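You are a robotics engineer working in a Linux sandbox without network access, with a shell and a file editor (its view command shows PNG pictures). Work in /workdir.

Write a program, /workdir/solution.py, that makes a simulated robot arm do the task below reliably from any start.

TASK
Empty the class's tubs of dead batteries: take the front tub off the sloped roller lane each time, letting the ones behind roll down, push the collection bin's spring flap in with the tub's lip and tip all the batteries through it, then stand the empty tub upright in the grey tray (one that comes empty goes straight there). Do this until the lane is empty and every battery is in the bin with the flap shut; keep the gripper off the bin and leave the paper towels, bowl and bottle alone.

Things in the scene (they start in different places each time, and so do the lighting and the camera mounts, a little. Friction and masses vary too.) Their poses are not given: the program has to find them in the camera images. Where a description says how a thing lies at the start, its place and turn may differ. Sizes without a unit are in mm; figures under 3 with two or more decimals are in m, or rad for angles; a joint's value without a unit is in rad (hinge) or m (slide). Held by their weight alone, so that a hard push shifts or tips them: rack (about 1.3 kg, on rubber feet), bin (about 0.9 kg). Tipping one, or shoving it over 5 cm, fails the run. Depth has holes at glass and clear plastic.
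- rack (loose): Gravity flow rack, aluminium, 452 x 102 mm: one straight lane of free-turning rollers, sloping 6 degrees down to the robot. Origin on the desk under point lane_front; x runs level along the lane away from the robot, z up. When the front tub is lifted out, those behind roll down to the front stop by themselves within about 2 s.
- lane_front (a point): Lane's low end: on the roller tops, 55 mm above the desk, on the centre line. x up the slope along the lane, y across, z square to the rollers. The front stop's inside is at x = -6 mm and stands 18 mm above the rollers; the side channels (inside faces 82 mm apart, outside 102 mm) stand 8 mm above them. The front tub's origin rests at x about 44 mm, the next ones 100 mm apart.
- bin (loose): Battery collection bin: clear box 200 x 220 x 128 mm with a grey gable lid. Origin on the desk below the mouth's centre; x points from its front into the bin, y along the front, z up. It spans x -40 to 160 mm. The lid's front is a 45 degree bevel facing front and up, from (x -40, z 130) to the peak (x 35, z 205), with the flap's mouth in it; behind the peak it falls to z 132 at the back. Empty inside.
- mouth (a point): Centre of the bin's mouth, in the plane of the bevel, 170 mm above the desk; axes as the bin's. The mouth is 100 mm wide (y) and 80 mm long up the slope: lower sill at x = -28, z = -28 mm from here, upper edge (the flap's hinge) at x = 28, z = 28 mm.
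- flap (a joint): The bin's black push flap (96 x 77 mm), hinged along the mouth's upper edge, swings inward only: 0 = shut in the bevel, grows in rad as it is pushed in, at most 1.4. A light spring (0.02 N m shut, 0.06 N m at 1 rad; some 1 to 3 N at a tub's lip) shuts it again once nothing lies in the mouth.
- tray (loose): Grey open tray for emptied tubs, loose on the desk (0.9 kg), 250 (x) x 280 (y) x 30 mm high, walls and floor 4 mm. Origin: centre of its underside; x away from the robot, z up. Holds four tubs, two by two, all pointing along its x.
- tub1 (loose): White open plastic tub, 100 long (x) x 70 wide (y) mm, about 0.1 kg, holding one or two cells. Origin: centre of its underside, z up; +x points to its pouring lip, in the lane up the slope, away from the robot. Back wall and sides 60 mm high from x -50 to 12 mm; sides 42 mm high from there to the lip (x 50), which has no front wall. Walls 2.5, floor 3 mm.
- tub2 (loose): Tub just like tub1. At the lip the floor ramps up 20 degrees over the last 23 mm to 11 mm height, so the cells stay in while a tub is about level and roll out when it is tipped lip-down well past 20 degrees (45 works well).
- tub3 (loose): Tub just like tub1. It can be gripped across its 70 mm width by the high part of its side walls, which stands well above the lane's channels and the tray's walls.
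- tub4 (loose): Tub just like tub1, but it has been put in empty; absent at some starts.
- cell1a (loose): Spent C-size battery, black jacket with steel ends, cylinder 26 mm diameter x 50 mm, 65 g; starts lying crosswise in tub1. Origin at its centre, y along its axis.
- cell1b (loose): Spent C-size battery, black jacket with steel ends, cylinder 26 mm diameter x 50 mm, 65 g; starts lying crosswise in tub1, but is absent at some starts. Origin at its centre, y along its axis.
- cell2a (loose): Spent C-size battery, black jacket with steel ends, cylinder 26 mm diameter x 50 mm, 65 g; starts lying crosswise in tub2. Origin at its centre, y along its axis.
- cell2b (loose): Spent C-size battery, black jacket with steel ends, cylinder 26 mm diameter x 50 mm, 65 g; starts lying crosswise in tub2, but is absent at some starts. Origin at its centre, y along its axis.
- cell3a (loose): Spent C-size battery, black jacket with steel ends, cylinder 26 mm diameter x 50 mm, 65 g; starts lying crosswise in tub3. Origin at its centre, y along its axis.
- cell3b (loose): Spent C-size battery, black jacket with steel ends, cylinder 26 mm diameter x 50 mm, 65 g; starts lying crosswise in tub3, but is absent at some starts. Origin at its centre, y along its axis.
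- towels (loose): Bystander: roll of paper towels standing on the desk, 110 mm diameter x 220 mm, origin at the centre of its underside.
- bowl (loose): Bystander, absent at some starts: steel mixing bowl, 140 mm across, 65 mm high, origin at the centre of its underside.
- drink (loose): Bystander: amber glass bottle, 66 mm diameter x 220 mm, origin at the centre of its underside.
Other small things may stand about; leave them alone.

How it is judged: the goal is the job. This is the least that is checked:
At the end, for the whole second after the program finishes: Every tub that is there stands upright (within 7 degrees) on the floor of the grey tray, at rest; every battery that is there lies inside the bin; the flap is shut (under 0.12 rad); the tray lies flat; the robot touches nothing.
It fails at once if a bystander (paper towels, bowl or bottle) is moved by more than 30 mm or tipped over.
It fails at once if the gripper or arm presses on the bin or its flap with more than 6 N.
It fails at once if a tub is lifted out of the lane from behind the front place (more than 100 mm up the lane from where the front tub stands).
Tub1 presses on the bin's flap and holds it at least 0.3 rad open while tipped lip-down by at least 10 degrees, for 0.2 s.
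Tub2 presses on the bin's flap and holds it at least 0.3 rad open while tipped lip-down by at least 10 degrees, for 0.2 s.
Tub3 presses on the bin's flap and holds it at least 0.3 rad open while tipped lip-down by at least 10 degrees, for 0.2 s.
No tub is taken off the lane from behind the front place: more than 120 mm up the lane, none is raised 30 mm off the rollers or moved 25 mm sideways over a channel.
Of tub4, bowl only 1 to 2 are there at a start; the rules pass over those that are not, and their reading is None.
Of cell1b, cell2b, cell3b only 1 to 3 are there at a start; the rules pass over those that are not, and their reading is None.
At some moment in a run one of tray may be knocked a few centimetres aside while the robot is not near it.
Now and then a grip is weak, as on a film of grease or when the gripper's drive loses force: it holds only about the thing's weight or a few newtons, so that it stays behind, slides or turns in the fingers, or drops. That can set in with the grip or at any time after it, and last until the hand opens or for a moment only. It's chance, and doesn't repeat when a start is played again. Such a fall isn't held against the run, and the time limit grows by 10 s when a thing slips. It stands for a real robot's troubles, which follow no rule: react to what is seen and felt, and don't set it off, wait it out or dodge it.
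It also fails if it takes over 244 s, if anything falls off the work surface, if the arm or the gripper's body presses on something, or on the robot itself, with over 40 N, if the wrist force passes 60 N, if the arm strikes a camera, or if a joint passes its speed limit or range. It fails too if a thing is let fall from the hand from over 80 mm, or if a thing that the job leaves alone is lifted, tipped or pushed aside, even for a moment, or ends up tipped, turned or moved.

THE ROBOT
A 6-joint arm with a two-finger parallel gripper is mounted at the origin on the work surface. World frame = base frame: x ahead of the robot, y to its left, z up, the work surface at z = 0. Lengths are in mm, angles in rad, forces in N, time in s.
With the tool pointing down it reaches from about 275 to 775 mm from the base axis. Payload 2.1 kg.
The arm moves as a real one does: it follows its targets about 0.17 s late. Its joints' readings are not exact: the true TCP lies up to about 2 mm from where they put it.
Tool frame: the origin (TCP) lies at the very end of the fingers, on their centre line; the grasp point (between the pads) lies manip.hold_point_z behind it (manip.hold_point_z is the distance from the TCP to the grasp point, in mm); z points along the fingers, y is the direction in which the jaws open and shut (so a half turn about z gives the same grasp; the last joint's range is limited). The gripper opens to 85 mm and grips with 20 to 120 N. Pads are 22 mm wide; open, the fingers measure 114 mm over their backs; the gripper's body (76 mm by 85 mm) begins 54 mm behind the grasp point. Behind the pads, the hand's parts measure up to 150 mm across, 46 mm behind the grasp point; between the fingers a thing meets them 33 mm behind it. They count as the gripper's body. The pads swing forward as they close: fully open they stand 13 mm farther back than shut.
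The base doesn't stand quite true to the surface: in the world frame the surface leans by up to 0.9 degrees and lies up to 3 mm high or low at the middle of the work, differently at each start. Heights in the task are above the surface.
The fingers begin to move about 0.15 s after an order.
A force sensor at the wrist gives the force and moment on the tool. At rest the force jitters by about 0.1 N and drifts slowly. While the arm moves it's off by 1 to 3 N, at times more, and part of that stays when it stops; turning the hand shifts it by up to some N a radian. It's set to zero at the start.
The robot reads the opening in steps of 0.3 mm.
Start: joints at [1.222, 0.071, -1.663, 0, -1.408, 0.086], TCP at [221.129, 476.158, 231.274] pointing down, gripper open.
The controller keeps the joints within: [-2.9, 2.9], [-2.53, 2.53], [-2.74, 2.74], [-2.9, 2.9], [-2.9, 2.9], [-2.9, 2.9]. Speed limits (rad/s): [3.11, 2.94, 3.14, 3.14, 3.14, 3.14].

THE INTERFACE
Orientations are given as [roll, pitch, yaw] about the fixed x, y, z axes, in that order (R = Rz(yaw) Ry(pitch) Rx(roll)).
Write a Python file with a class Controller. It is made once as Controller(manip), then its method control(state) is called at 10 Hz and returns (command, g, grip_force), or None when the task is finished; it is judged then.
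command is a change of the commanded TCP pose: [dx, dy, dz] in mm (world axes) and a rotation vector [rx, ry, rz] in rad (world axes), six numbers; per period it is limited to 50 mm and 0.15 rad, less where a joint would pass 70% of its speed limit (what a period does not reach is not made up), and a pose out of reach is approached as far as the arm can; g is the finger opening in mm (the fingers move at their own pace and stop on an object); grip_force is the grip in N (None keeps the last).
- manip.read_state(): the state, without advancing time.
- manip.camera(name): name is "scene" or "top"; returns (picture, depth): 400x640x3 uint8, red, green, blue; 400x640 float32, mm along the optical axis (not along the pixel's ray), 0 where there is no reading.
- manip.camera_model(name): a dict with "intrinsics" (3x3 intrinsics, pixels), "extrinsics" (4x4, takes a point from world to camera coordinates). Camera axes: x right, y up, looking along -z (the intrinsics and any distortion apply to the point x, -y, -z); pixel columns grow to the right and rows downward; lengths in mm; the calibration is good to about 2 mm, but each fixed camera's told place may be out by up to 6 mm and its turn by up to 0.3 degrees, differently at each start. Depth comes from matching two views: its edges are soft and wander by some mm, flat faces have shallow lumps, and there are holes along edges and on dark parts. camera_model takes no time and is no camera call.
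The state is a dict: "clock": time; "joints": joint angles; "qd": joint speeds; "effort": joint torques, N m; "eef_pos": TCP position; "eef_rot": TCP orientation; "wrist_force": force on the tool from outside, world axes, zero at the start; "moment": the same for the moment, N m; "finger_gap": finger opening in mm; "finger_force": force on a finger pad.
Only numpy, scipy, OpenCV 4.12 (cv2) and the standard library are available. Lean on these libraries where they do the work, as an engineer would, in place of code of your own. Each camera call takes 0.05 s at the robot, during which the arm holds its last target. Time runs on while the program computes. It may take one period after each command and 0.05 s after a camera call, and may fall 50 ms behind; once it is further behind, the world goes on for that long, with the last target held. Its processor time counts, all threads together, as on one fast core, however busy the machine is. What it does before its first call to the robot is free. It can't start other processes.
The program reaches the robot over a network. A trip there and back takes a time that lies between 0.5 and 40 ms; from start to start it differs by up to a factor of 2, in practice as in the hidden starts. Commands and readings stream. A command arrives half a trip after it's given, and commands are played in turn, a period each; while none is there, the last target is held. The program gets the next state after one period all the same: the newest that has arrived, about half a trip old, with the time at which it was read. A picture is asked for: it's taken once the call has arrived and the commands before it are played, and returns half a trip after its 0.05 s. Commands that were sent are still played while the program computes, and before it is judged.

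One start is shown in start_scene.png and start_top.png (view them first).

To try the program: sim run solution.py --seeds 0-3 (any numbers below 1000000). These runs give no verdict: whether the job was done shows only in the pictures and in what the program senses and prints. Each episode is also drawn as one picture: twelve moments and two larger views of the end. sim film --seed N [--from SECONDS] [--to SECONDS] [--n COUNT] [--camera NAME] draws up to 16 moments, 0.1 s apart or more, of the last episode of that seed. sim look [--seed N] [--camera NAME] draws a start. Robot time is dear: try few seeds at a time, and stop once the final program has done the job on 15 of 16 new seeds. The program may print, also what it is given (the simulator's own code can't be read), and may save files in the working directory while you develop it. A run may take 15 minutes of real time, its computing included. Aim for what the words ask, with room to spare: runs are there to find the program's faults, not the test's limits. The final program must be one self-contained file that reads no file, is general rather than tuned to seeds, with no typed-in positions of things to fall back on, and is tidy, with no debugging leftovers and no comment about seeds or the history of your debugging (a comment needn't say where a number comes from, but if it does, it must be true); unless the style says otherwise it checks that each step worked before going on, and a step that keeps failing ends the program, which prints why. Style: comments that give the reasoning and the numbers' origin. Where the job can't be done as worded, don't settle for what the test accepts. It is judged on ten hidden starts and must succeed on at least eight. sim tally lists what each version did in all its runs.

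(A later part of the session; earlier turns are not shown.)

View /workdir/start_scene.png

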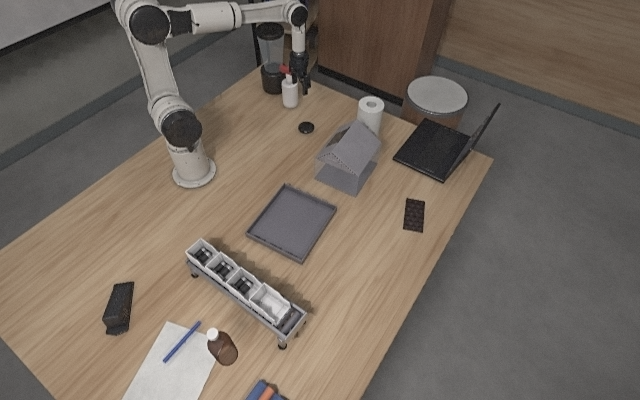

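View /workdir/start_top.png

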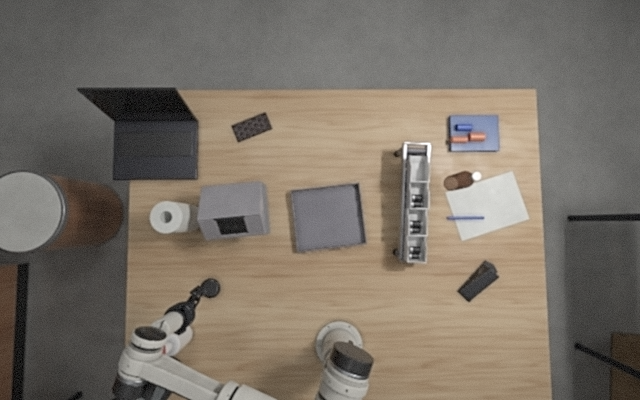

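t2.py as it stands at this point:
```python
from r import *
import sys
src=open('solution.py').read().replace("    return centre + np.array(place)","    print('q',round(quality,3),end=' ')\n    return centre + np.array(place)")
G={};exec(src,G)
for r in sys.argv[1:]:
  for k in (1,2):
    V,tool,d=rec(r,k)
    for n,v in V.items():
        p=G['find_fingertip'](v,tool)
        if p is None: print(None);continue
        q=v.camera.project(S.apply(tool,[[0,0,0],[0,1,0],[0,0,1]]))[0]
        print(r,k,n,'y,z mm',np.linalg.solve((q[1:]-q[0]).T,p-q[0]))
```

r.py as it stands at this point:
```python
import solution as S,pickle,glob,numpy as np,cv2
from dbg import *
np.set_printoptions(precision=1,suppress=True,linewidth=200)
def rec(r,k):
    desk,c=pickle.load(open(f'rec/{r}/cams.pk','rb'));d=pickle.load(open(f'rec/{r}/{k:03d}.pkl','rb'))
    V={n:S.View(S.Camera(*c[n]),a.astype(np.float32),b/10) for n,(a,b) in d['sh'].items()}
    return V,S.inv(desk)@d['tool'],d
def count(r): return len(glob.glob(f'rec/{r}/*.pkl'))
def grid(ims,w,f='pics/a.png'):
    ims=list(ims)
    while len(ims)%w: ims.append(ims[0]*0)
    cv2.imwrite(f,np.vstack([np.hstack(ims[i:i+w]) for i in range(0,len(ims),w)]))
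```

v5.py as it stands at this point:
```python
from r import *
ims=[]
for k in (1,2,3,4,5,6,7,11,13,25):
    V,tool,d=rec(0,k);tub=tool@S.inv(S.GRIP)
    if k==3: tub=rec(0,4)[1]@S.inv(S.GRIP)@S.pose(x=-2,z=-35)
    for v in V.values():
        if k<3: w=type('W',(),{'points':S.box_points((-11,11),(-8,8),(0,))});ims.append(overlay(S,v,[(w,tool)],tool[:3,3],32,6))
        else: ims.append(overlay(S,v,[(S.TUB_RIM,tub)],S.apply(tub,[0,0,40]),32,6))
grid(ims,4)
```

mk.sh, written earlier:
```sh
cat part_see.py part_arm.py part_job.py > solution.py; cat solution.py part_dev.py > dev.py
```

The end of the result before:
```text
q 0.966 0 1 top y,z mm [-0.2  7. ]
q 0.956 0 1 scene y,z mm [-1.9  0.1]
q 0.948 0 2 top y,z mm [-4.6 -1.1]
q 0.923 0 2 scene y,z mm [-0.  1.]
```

```bash
cd /workdir; time sim run dev.py --seeds 1-4
```

```text
seed 1: ran (105.48 s, 1.2 s of it while the program computed)
  peaks (forces smoothed over 0.04 s; joint_speed as a share of its limit): {'wrist_N': 21.02, 'joint_speed': 0.53}
  printed:
    /workdir/rec/4
    tip [-2.75  0.75]
    tip [ 0.5  -0.25]
    tip [-3.    0.25]
    tip [ 1.25 -0.25]
      16.3 s  4 sightings, touch [290.06902076 135.26046209   2.30278833]
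      20.6 s  [ 0.  -0.8] -0.0 0.48
      20.6 s  [-0.4 -0.8] 0.4 0.68
      24.2 s  open F [-0.9  0.2  0.1]
      24.7 s  shut F [-2.8  1.3 12.7] 69.68
      25.6 s  test hand [ 9.7  0.  -2.3] -2.6 0.30 gap 69.7 F [-1.  -0.1 -3. ]
      29.5 s  front hand [ 8.2 -0.  -2.6] -0.0 0.17 gap 69.7 F [-0.6  0.3 -2.6]
      31.2 s  in F [-1.4  0.1 -2.6]
      34.2 s  pour hand [-14.2   0.   11.2] 15.9 0.16 gap 69.3 F [-1.5 -0.1 -1.1]
      36.6 s  back hand [13.5  0.  -0.4] -7.7 0.17 gap 69.3 F [-0.7 -0.1 -1.2]
      36.6 s  tray [572.8 -11. ] 0.9 0.33
      43.3 s  down [0.18357574 0.00691329 0.15167998]
      47.7 s  [-0.   1.5] -0.4 0.49
      47.7 s  [-1.5  1.5] 0.4 0.64
      51.3 s  open F [-0.9  0.3 -0.1]
      51.8 s  shut F [-2.7  0.9 11.2] 69.68
      52.7 s  test hand [10.1  0.  -3. ] -9.0 0.27 gap 69.3 F [-1.3 -0.2 -2.3]
      56.6 s  front hand [ 9.7  0.  -0.4] -1.7 0.20 gap 69.3 F [-0.6 -0.2 -2.7]
      58.3 s  in F [-1.8  0.2 -2.4]
      61.3 s  pour hand [9.  0.  2.6] 1.7 0.15 gap 69.3 F [-1.9 -0.4 -0.9]
      63.6 s  back hand [-2.3 -0.   9.8] -2.6 0.19 gap 69.3 F [-0.6 -0.2 -1. ]
      63.6 s  tray [572.8 -11. ] 0.9 0.33
      71.1 s  down [ 0.19690213  0.04766531 -0.64192145]
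      75.3 s  [0.  0.4] -0.0 0.49
      75.3 s  [0. 0.] -0.0 0.75
      79.0 s  open F [-0.8  0.   0.5]
      79.5 s  shut F [-2.2  1.2 12. ] 69.68
      80.3 s  test hand [11.6  0.  -4.1] -10.7 0.30 gap 69.7 F [-0.5  0.2 -2.6]
      84.2 s  front hand [ 1.5 -0.   3.4] -3.4 0.19 gap 69.7 F [-0.8 -0.  -2.3]
      85.9 s  in F [-1.6  0.2 -2.1]
      89.3 s  pour hand [0.7 0.  3.4] -3.9 0.15 gap 69.3 F [-1.7 -0.1 -0.9]
      91.7 s  back hand [ 0.4  0.  12.4] -7.3 0.15 gap 69.3 F [-0.6  0.  -1. ]
      91.7 s  tray [572.8 -11.4] 0.8 0.33
      98.3 s  down [ 0.14403446  0.03555575 -0.71664625]
     102.5 s  [1.5 0.8] -2.4 0.33
     102.5 s  [ 8.6 -9.4] 4.1 0.26
seed 2: ran (131.47 s, 1.32 s of it while the program computed)
  peaks (forces smoothed over 0.04 s; joint_speed as a share of its limit): {'wrist_N': 19.1, 'joint_speed': 0.55}
  printed:
    /workdir/rec/2
    tip None
    tip [ 0.75 -1.  ]
    tip [-2. -2.]
    tip [ 1.   -0.75]
      15.8 s  3 sightings, touch [ 3.08181065e+02 -1.43666065e+02 -1.79344951e-01]
      19.4 s  [ 0.  -0.4] -0.0 0.44
      19.4 s  [-1.1  0. ] -0.6 0.52
      22.8 s  open F [-0.5 -0.5  0.1]
      23.2 s  shut F [-2.4  1.2 13.3] 69.68
      24.1 s  test hand [13.9  0.  -8.6] 16.3 0.38 gap 69.3 F [-0.6 -0.  -2. ]
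      28.9 s  front hand [3.7 0.  1.9] -2.6 0.31 gap 69.3 F [-0.1 -0.5 -1.8]
      30.6 s  in F [-1.  -0.7 -1.9]
      33.5 s  pour hand [-13.9  -0.   -7.9] 10.7 0.14 gap 69.3 F [-1.5 -0.1 -1.8]
      35.8 s  back hand [2.2 0.  2.6] 3.9 0.28 gap 69.3 F [ 0.3 -0.  -1.3]
      35.8 s  tray [520.5 101.8] -4.9 0.31
      42.4 s  down [ 0.14798375  0.03594894 -0.33213111]
      46.9 s  [0.  0.8] -0.2 0.47
      46.9 s  [-0.4  1.1] -0.4 0.56
      50.3 s  open F [-0.5  0.   0.2]
      50.8 s  shut F [-1.8  1.1 12.4] 69.68
      51.7 s  test hand [13.9  0.  -9.8] 14.6 0.38 gap 69.3 F [-0.7 -0.4 -2.2]
      56.5 s  front hand [3.8 0.  1.1] -2.6 0.32 gap 69.3 F [-0.2 -0.  -2.9]
      58.1 s  in F [-1.3 -0.2 -2.3]
      61.0 s  pour hand [-12.8   0.   -4.9] 7.7 0.18 gap 69.3 F [-1.8  0.  -1.1]
      63.4 s  back hand [9. 0. 0.] -3.0 0.30 gap 69.3 F [ 0.1 -0.6 -1.4]
      63.4 s  tray [551.7  80.8] -4.3 0.31
      70.7 s  down [ 0.26449594  0.03406898 -0.18422366]
      75.0 s  [0.4 0.4] -0.4 0.46
      75.0 s  [ 0.8 -1.1] -4.5 0.52
      78.5 s  open F [ 0.1 -0.7 -0.2]
      79.0 s  shut F [-1.4  1.3 12.9] 69.68
      79.9 s  test hand [ 3.4  0.  -2.6] 0.0 0.34 gap 69.7 F [-0.4 -0.3 -2.8]
      84.7 s  front hand [12.  0. -0.] -3.9 0.31 gap 69.7 F [ 0.  -0.3 -2.4]
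      86.3 s  in F [-0.9  0.1 -2. ]
      89.2 s  pour hand [-8.3  0.  -4.5] 6.0 0.18 gap 69.3 F [-1.3 -0.  -0.8]
      91.6 s  back hand [7.5 0.  0. ] -2.1 0.32 gap 69.3 F [ 0.  -0.3 -1.2]
      91.6 s  tray [552.1  80.7] -4.3 0.31
      97.8 s  down [0.17381512 0.05656845 0.08620544]
     102.2 s  [0.8 0.8] -0.2 0.35
     102.2 s  [-1.5  0.4] -0.6 0.54
     105.6 s  open F [-0.3  0.2  0.9]
     106.1 s  shut F [-1.3  0.8 11.7] 69.68
     107.0 s  test hand [ 4.9 -0.  -1.1] -0.9 0.29 gap 69.3 F [-0.2 -0.  -1.2]
     111.7 s  front hand [ 3.8 -0.   1.9] -3.0 0.26 gap 69.3 F [ 0.  -0.4 -1.5]
     113.4 s  in F [-1.3  0.1 -1. ]
     116.3 s  pour hand [-14.3   0.   -8.2] 11.6 0.18 gap 69.3 F [-1.8 -0.2 -0.9]
     118.7 s  back hand [2.3 0.  3.4] 2.1 0.31 gap 69.3 F [-0.1 -0.2 -1.1]
     118.7 s  tray [552.1  80.7] -4.3 0.31
     125.6 s  down [ 0.13582747  0.03166216 -0.48511559]
seed 3: ran (125.19 s, 1.33 s of it while the program computed)
  peaks (forces smoothed over 0.04 s; joint_speed as a share of its limit): {'wrist_N': 20.06, 'joint_speed': 0.7}
  printed:
    /workdir/rec/3
    tip [ 0.25 -0.5 ]
    tip [-0.25 -0.25]
    tip [ 0.   -0.75]
    tip [-0.5  -0.25]
      16.8 s  4 sightings, touch [ 271.87315438 -126.85623005   -3.69854332]
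      20.4 s  [-0.7 -0. ] -0.6 0.49
      20.4 s  [2.3 1.1] 0.6 0.43
      23.6 s  open F [ 0.1 -0.3 -0.7]
      24.1 s  shut F [-2.6  1.6 13.3] 69.68
      25.0 s  test hand [ 9.4  0.  -9.4] 14.6 0.38 gap 69.3 F [-0.3 -0.2 -3. ]
      29.0 s  front hand [  7.5   0.  -12.8] 15.5 0.30 gap 69.3 F [ 0.2 -0.4 -2.4]
      30.7 s  in F [-0.6 -0.5 -2.4]
      33.6 s  pour hand [ 8.3 -0.  11.3] 4.3 0.09 gap 69.3 F [-1.4  0.1 -1.3]
      36.0 s  back hand [  5.2  -0.  -10.9] 18.5 0.32 gap 69.3 F [ 0.5 -0.1 -0.9]
      36.0 s  tray [455.  -90.8] 0.4 0.28
      42.3 s  down [ 0.19199584 -0.04641472  1.50776657]
      46.2 s  [-0.7 -1.9] -0.2 0.50
      46.2 s  [ 0.4 -1.5] -0.6 0.44
      49.4 s  open F [ 0.1 -0.4  0.1]
      49.9 s  shut F [-2.1  1.  13.7] 69.68
      50.8 s  test hand [ 4.9  0.  -0.4] 1.7 0.34 gap 69.3 F [-0.2 -0.  -2.9]
      54.9 s  front hand [  7.1  -0.  -10.1] 17.6 0.30 gap 69.3 F [-0.3 -0.4 -2.5]
      56.5 s  in F [-0.9 -0.2 -2.8]
      59.5 s  pour hand [-5.2 -0.  -4.9] 3.4 0.13 gap 69.3 F [-1.3 -0.2 -1.6]
      61.8 s  back hand [ 1.5  0.  -1.5] -0.4 0.31 gap 69.3 F [ 0.3 -0.1 -1.3]
      61.8 s  tray [455.  -90.9] 0.4 0.27
      68.7 s  down [ 0.04110802 -0.11921411  0.96365537]
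      72.4 s  [-0.4 -0.4] -0.2 0.48
      72.4 s  [0.4 0.4] -1.9 0.43
      75.6 s  open F [-0.2 -0.6 -0.6]
      76.1 s  shut F [-2.1  1.1 12.8] 69.68
      77.0 s  test hand [14.2  0.  -9.7] 11.2 0.36 gap 69.3 F [-0.1 -0.3 -2.5]
      81.1 s  front hand [10.1  0.  -9.4] 14.2 0.25 gap 69.3 F [-0.3 -0.4 -2.1]
      82.8 s  in F [-1.  -0.5 -2.4]
      85.7 s  pour hand [-11.2   0.   -9.4] 3.4 0.15 gap 69.3 F [-1.6 -0.1 -1.1]
      88.0 s  back hand [ 0.8  0.  -1.9] -0.4 0.29 gap 69.3 F [ 0.   0.2 -1.5]
      88.0 s  tray [455.4 -90.9] 0.4 0.27
      94.0 s  down [ 0.19655772 -0.04828361  1.06321041]
      97.7 s  [-0.7 -0. ] -0.6 0.41
      97.7 s  [1.9 0.8] -0.6 0.44
     101.0 s  open F [-0.2 -0.5 -0.2]
     101.5 s  shut F [-1.5  1.3 13. ] 69.68
     102.4 s  test hand [  9.7   0.  -11.6] 22.3 0.37 gap 69.3 F [ 0.1 -0.1 -1.3]
     106.4 s  front hand [ 9.   0.  -1.9] -3.4 0.24 gap 69.3 F [ 0.3 -0.6 -1. ]
     108.1 s  in F [-0.8 -0.5 -1.2]
     111.0 s  pour hand [ 1.5  0.  -7.5] -3.0 0.12 gap 69.3 F [-1.3 -0.1 -1.1]
     113.4 s  back hand [  6.    0.  -10.5] 17.6 0.30 gap 69.3 F [ 0.   0.1 -1.6]
     113.4 s  tray [455.  -90.9] 0.4 0.28
     119.9 s  down [ 0.01671228 -0.07753719  0.57263102]
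seed 4: ran (127.91 s, 1.37 s of it while the program computed)
  peaks (forces smoothed over 0.04 s; joint_speed as a share of its limit): {'wrist_N': 19.02, 'joint_speed': 0.57}
  printed:
    /workdir/rec/1
    tip None
    tip [-0.75 -1.  ]
    tip [-1.25  1.25]
    tip [-1.25 -0.75]
      16.6 s  3 sightings, touch [295.53595353 -51.93793089  -0.38881974]
      20.4 s  [ 0.  -1.1] -3.4 0.30
      20.4 s  [0.8 2.2] 1.1 0.58
      23.9 s  open F [0.2 0.5 0.1]
      24.4 s  shut F [-1.9  2.2 12.4] 69.68
      25.2 s  test hand [ -7.5  -0.  -12.4] 3.9 0.14 gap 69.7 F [-0.4  0.9 -2.4]
      29.3 s  front hand [12.4  0.  -2.2] -0.4 0.09 gap 69.7 F [ 0.2  0.5 -1.8]
      31.0 s  in F [-0.7  0.9 -2. ]
      34.0 s  pour hand [-5.6 -0.  -5.6] 3.0 0.15 gap 69.3 F [-0.7  0.5 -0.6]
      36.3 s  back hand [11.6  0.   0.8] -6.4 0.11 gap 69.3 F [ 0.4  1.  -1.1]
      36.3 s  tray [496.   74.2] -0.2 0.32
      42.5 s  down [0.23580217 0.20387359 1.11720162]
      47.0 s  [-1.1 -4.5] -0.9 0.34
      47.0 s  [1.9 0. ] 5.2 0.39
      50.4 s  open F [ 0.1  0.7 -0.6]
      50.9 s  shut F [-1.5  2.2 11.7] 70.01500000000001
      51.8 s  test hand [10.5 -0.  12.8] 14.2 0.12 gap 69.7 F [ 0.2  0.4 -2.1]
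      55.9 s  front hand [ 10.5   0.  -10.1] 17.2 0.12 gap 69.7 F [ 0.2  0.5 -1.5]
      57.5 s  in F [-0.4  0.8 -1.9]
      60.5 s  pour hand [ 9.  0. -0.] -13.8 0.11 gap 69.7 F [-0.8  0.7 -0.4]
      62.9 s  back hand [-13.5  -0.   -5.2] 18.9 0.12 gap 69.7 F [-0.1  0.7 -1. ]
      62.9 s  tray [496.   74.2] -0.2 0.32
      69.5 s  down [0.26636525 0.18901453 1.13982643]
      73.7 s  [ 0.  -1.1] -2.1 0.36
      73.7 s  [-1.1  1.9] 1.5 0.56
      77.2 s  open F [-0.4  1.  -0.3]
      77.7 s  shut F [-1.7  2.4 11.7] 69.68
      78.6 s  test hand [ 5.6 -0.  -0. ] -5.2 0.23 gap 69.3 F [ 0.2  1.  -3.1]
      82.7 s  front hand [ 9.8  0.  -0.4] -2.1 0.17 gap 69.3 F [ 0.5  0.8 -2.9]
      84.3 s  in F [ 0.   0.6 -2.3]
      87.3 s  pour hand [ 1.5  0.  -3.8] -3.4 0.16 gap 69.3 F [-0.6  0.8 -1.2]
      89.7 s  back hand [-9.8  0.  -6. ] 11.6 0.10 gap 69.3 F [ 0.6  0.6 -1.7]
      89.7 s  tray [496.   74.2] -0.2 0.32
      95.4 s  down [0.38559734 0.23702237 1.23239645]
      99.8 s  [-0.4 -2.2] -1.3 0.30
      99.8 s  [-1.1  0.7] 0.4 0.53
     103.2 s  open F [0.1 1.3 0.2]
     103.8 s  shut F [-0.6  1.9 11.4] 69.68
     104.7 s  test hand [ -7.9   0.  -10.5] 4.7 0.14 gap 69.3 F [ 0.5  0.4 -1.4]
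     108.7 s  front hand [ 5.6  0.  -6.4] 10.7 0.10 gap 69.3 F [ 0.1  0.4 -1.2]
     110.4 s  in F [-0.5  0.6 -1.5]
     113.4 s  pour hand [-11.2   0.   -9. ] 8.2 0.12 gap 69.3 F [-0.8  0.8 -1. ]
     115.7 s  back hand [-3.4  0.  13.1] -9.0 0.10 gap 69.3 F [ 0.6  0.6 -1.2]
     115.7 s  tray [496.4  74.2] -0.2 0.31
     122.0 s  down [0.15844426 0.1918489  0.73736162]
seed 1 drawn, picture: /workdir/pics/film_19_1.png
seed 2 drawn, picture: /workdir/pics/film_19_2.png
seed 3 drawn, picture: /workdir/pics/film_19_3.png
seed 4 drawn, picture: /workdir/pics/film_19_4.png
4 run

real	3m54.360s
user	0m0.021s
sys	0m0.008s
```

```bash
cd /workdir; python3 t2.py 1 2 3 4; cat > v5.py <<'E'
from r import *
ims=[]
for r in (1,2,3,4):
  for k in (1,5,6):
    V,tool,d=rec(r,k);tub=tool@S.inv(S.GRIP)
    for v in V.values():
        if k<3: w=type('W',(),{'points':S.box_points((-11,11),(-8,8),(0,))});ims.append(overlay(S,v,[(w,tool)],tool[:3,3],32,5))
        else: ims.append(overlay(S,v,[(S.TUB_RIM,tub)],S.apply(tub,[0,0,40]),32,5))
  ims+= [overlay(S,v,[],S.apply(tub,[60,0,40]),32,5) for v in rec(r,count(r)-1)[0].values()]
  V,tool,d=rec(r,5);tub=tool@S.inv(S.GRIP)
  for v in V.values():
    z=v.cloud()[...,2];v.colour=cv2.applyColorMap(np.clip((z-120)*2,0,255).astype(np.uint8),cv2.COLORMAP_TURBO)[...,::-1];v.colour[v.depth==0]=0
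    ims.append(overlay(S,v,[(S.TUB_RIM,tub)],S.apply(tub,[0,0,40]),32,5))
grid(ims,5)
E
python3 v5.py
```

View /workdir/pics/a.png

```text
q 0.84 None
q 0.979 1 1 scene y,z mm [-0.6 -1.1]
q 0.966 1 2 top y,z mm [ 0.6 -0.5]
q 0.969 1 2 scene y,z mm [0. 0.]
q 0.789 None
q 0.976 2 1 scene y,z mm [ 0.3 -0.9]
q 0.973 2 2 top y,z mm [0.5 0.6]
q 0.959 2 2 scene y,z mm [-0.  0.]
q 0.97 3 1 top y,z mm [0.5 0.7]
q 0.959 3 1 scene y,z mm [ 1.  -0.1]
q 0.972 3 2 top y,z mm [-0.1  1.2]
q 0.958 3 2 scene y,z mm [-0.  0.]
q 0.958 4 1 top y,z mm [-0.  0.]
q 0.972 4 1 scene y,z mm [-0.  0.]
q 0.979 4 2 top y,z mm [-0.7  0.5]
q 0.95 4 2 scene y,z mm [-0.  0.]
```

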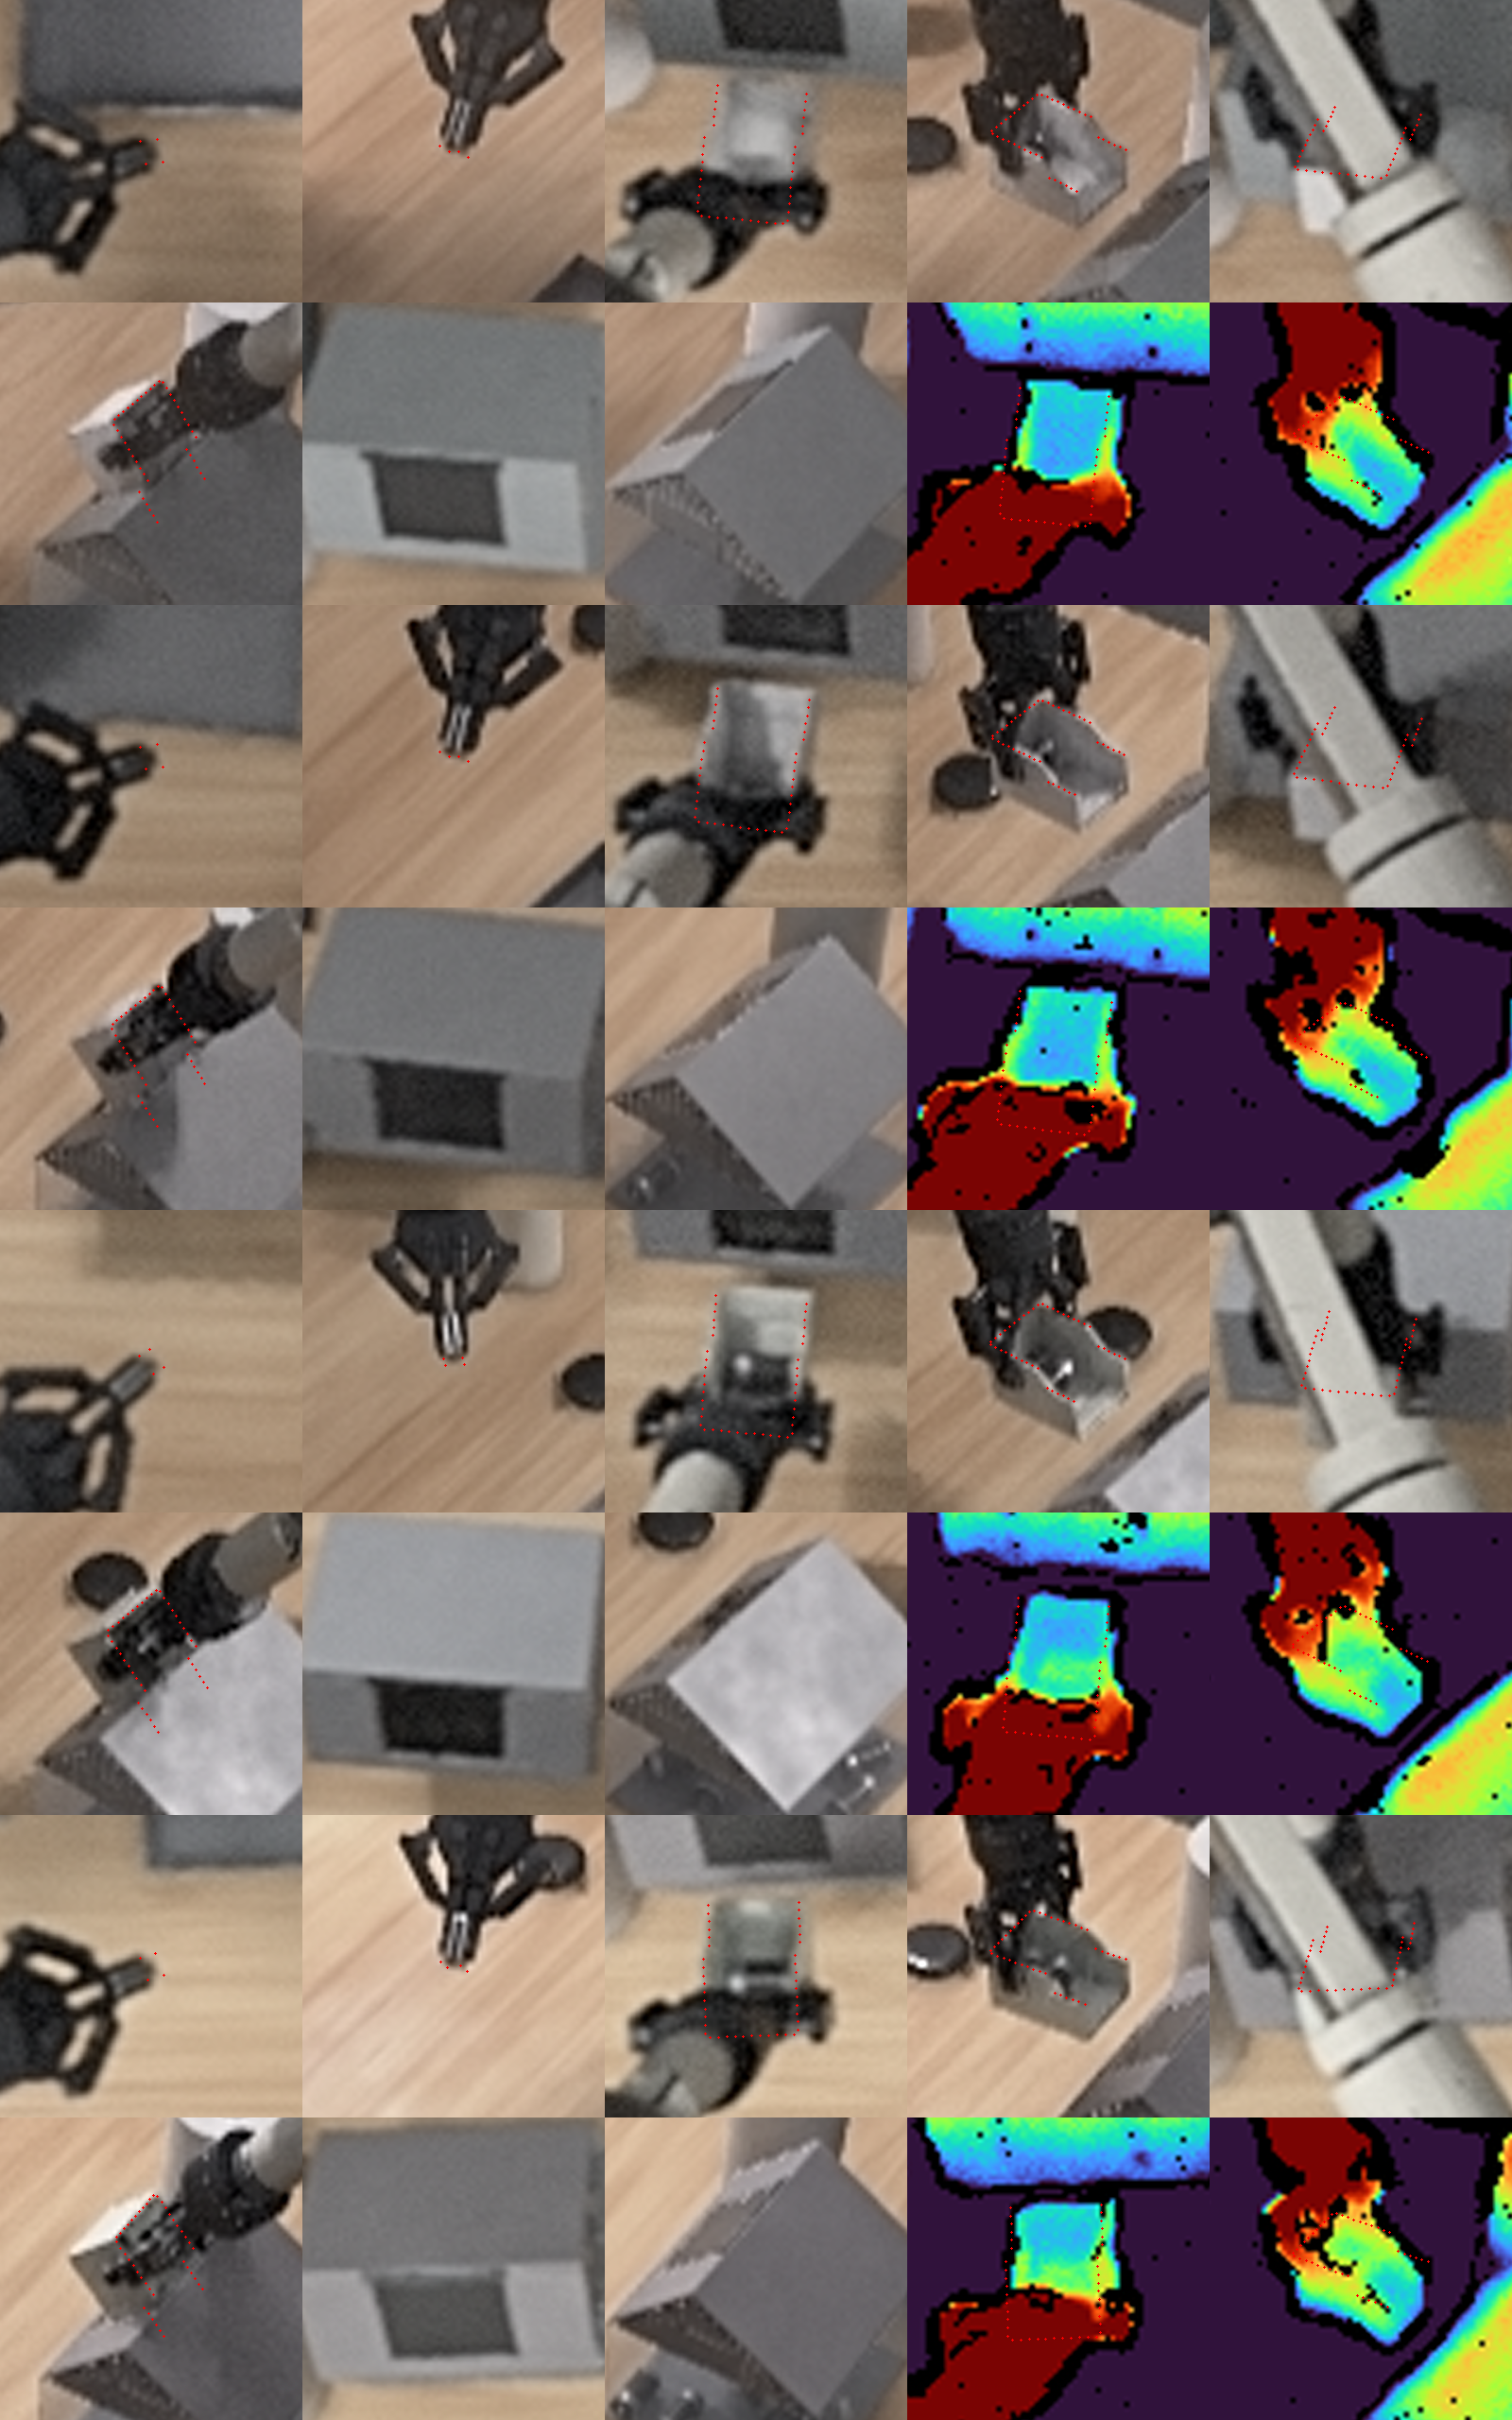

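```bash
cd /workdir; cat >> part_see.py <<'E'


class TubShape:
    """A tub's floor and walls, compared with the depth of the pixels around `centre`."""

    def __init__(self, view, centre, radius=85.0):
        pixel, distance = view.camera.project([centre])
        reach = radius * view.camera.K[0, 0] / distance[0]
        rows, columns = np.indices(view.depth.shape)
        near = np.hypot(columns - pixel[0, 0], rows - pixel[0, 1]) < reach
        use = near & (view.depth > 0) & ((rows + columns) % 2 == 0)    # depth is blurred anyway
        self.depth = view.depth[use]
        pixels = np.dstack([columns[use], rows[use]])
        eye = view.camera.position
        self.rays = (view.camera.unproject(pixels, np.ones((1, len(self.depth))))[0] - eye).astype(np.float32)
        self.is_desk = self.agreement(-eye[2] / self.rays[:, 2]).astype(np.float32)

    def agreement(self, depth):
        return np.exp(-((self.depth - depth) / 10) ** 2)    # blur rounds the corners by some 10 mm

    def contrast(self, view, poses):
        """Per pixel: up to 1 where the tub explains the depth, -1 where it is seen through."""
        back = inv(poses).astype(np.float32)
        eye = apply(back, [view.camera.position])[:, 0].T[..., None].astype(np.float32)
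        rays = np.swapaxes(back[:, :3, :3] @ self.rays.T, 0, 1)
        depth = np.full(rays.shape[1:], 1e4, np.float32)
        for axis, level in ((2, 1.5), (0, -48.75), (1, 33.75), (1, -33.75)):
            reach = (level - eye[axis]) / (rays[axis] + np.float32(1e-9))
            x, y, z = eye + reach * rays
            hit = (np.abs(x) < 50) & (np.abs(y) < 35) & (z > 0) & ((z < 42) | (z < 60) & (x < 12))
            depth = np.where(hit & (reach < depth), reach, depth)
        seen_through = np.clip((self.depth - depth - 15) / 20, 0, 1)
        return np.where(depth < 1e4, self.agreement(depth) * (1 - self.is_desk) - seen_through, 0)
E
sh mk.sh; cat > t3.py <<'E'
from r import *
import time
pad=S.pose(x=-22,z=44)
for r in (1,2,3,4):
  for k in range(4,count(r)-1):
    if (k-3)%6 not in(1,2,4): continue
    V,tool,d=rec(r,k);tub=tool@S.inv(S.GRIP);t=time.process_time()
    sh=[(v,S.TubShape(v,S.apply(tub,[0,0,25]))) for v in V.values()]
    T,s=S.fit(sh,tub,x=(12,6),z=(18,6),pitch=(.6,.15));D=S.inv(tub)@T
    s0=np.hstack([w.contrast(v,tub[None]) for v,w in sh]).mean()
    print(r,['','test','front','','back'][(k-3)%6],D[[0,2],3],round(np.degrees(-np.arcsin(D[2,0])),1),'%.3f %.3f'%(s,s0),round(time.process_time()-t,2))
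from scipy.optimize import least_squares
from scipy.spatial.transform import Rotation as Rot
log=sum([pickle.load(open(f'rec/{r}/log.pk','rb')) for r in range(5)],[])
Q=np.array([l['joints'] for l in log]);X=np.array([l['eef_pos'] for l in log]);R=Rot.from_euler('xyz',[l['eef_rot'] for l in log]).as_matrix()
def f(p):
    W=X-R[:,:,2]*p[0]; a=Q[:,1];b=Q[:,1]-Q[:,2]+p[5]
    r=p[1]*np.sin(a)+p[2]*np.sin(b)+p[6];z=p[3]+p[1]*np.cos(a)+p[2]*np.cos(b)
    c,s=np.cos(Q[:,0]),np.sin(Q[:,0])
    return (W-np.c_[r*c-p[4]*s,r*s+p[4]*c,z]).ravel()
np.set_printoptions(precision=2)
r=least_squares(f,[300,400,400,250,0,0,0]);print(r.x,abs(r.fun).max(),Q.min(0),Q.max(0))
i=Q[:,2].argmin();print(log[i]['clock'],X[i],X[i]-R[i,:,2]*r.x[0])
E
python3 t3.py
```

```text
1 test [20.2 -0.7] 4.3 0.193 0.161 0.05
1 front [-0.8  2.2] 3.2 0.191 0.188 0.04
1 back [-1.5  2.2] 5.4 0.167 0.162 0.03
1 test [11.2  1.5] -5.4 0.192 0.160 0.03
1 front [-0.8  2.3] 3.2 0.188 0.184 0.03
1 back [ 2.3 -0. ] 4.3 0.185 0.181 0.03
1 test [-2.3 15. ] 14.0 0.170 0.122 0.04
1 front [-1.5 12. ] 15.0 0.144 0.135 0.03
1 back [0.8 1.5] 3.2 0.178 0.175 0.03
1 test [5.2 2.2] 2.1 0.190 0.170 0.04
1 front [2.2 2.3] 4.3 0.175 0.171 0.03
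1 back [-0.8  2.2] 3.2 0.191 0.184 0.03
2 test [10.5  2.3] -2.1 0.218 0.172 0.04
2 front [-1.5  3.7] -4.3 0.185 0.171 0.03
2 back [-6.   3.8] 2.1 0.192 0.184 0.03
2 test [ 3.8 12. ] 14.0 0.198 0.132 0.05
2 front [-5.3 15. ] 18.3 0.178 0.136 0.03
2 back [-1.5  1.5] -2.1 0.187 0.177 0.03
2 test [ 3.  13.5] 15.0 0.203 0.125 0.04
2 front [-7.5 16.5] 19.3 0.170 0.133 0.03
2 back [0. 3.] 4.3 0.192 0.181 0.03
2 test [5.2 1.5] -1.1 0.210 0.192 0.04
2 front [-3.8  5.3] 1.1 0.191 0.175 0.03
2 back [-3.8  3.7] 0.0 0.190 0.174 0.03
3 test [6.8 3. ] -5.4 0.183 0.149 0.04
3 front [-5.2 12. ] 22.6 0.179 0.138 0.03
3 back [-6.   0.7] 1.1 0.194 0.192 0.03
3 test [6. 3.] 1.1 0.184 0.158 0.04
3 front [-4.5 12.8] 19.3 0.187 0.147 0.03
3 back [-0.8 -0. ] 4.3 0.198 0.194 0.03
3 test [-7.5 14.3] 19.3 0.181 0.140 0.04
3 front [-6.8 13.5] 18.3 0.185 0.157 0.03
3 back [-4.5  0. ] 3.2 0.202 0.196 0.03
3 test [-0.8  1.5] 2.1 0.234 0.231 0.04
3 front [ 3. -0.] 0.0 0.213 0.210 0.03
3 back [-6.   0.8] 1.1 0.193 0.192 0.03
4 test [10.5  3. ] -5.4 0.163 0.125 0.04
4 front [-3.  12.8] 12.9 0.173 0.137 0.03
4 back [-4.5  5.2] 4.3 0.195 0.177 0.03
4 test [12.   4.5] 1.1 0.161 0.118 0.04
4 front [-3.8 12. ] 10.7 0.160 0.124 0.03
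4 back [-4.5  6. ] 2.1 0.165 0.144 0.03
4 test [-2.2 14.2] 19.3 0.163 0.124 0.04
4 front [-6.  12.7] 14.0 0.174 0.149 0.03
4 back [-3.8  9. ] 5.4 0.192 0.161 0.03
[322.19 348.04 494.62 285.99 -44.08   0.    10.79] 36.67360063322957 [-1.3  -1.35 -2.63 -0.74 -2.23 -0.98] [ 1.5   1.25 -0.2   0.83 -0.79  2.47]
79.4083 [283.61 -17.93 158.94] [202.09 -16.67 470.64]
```

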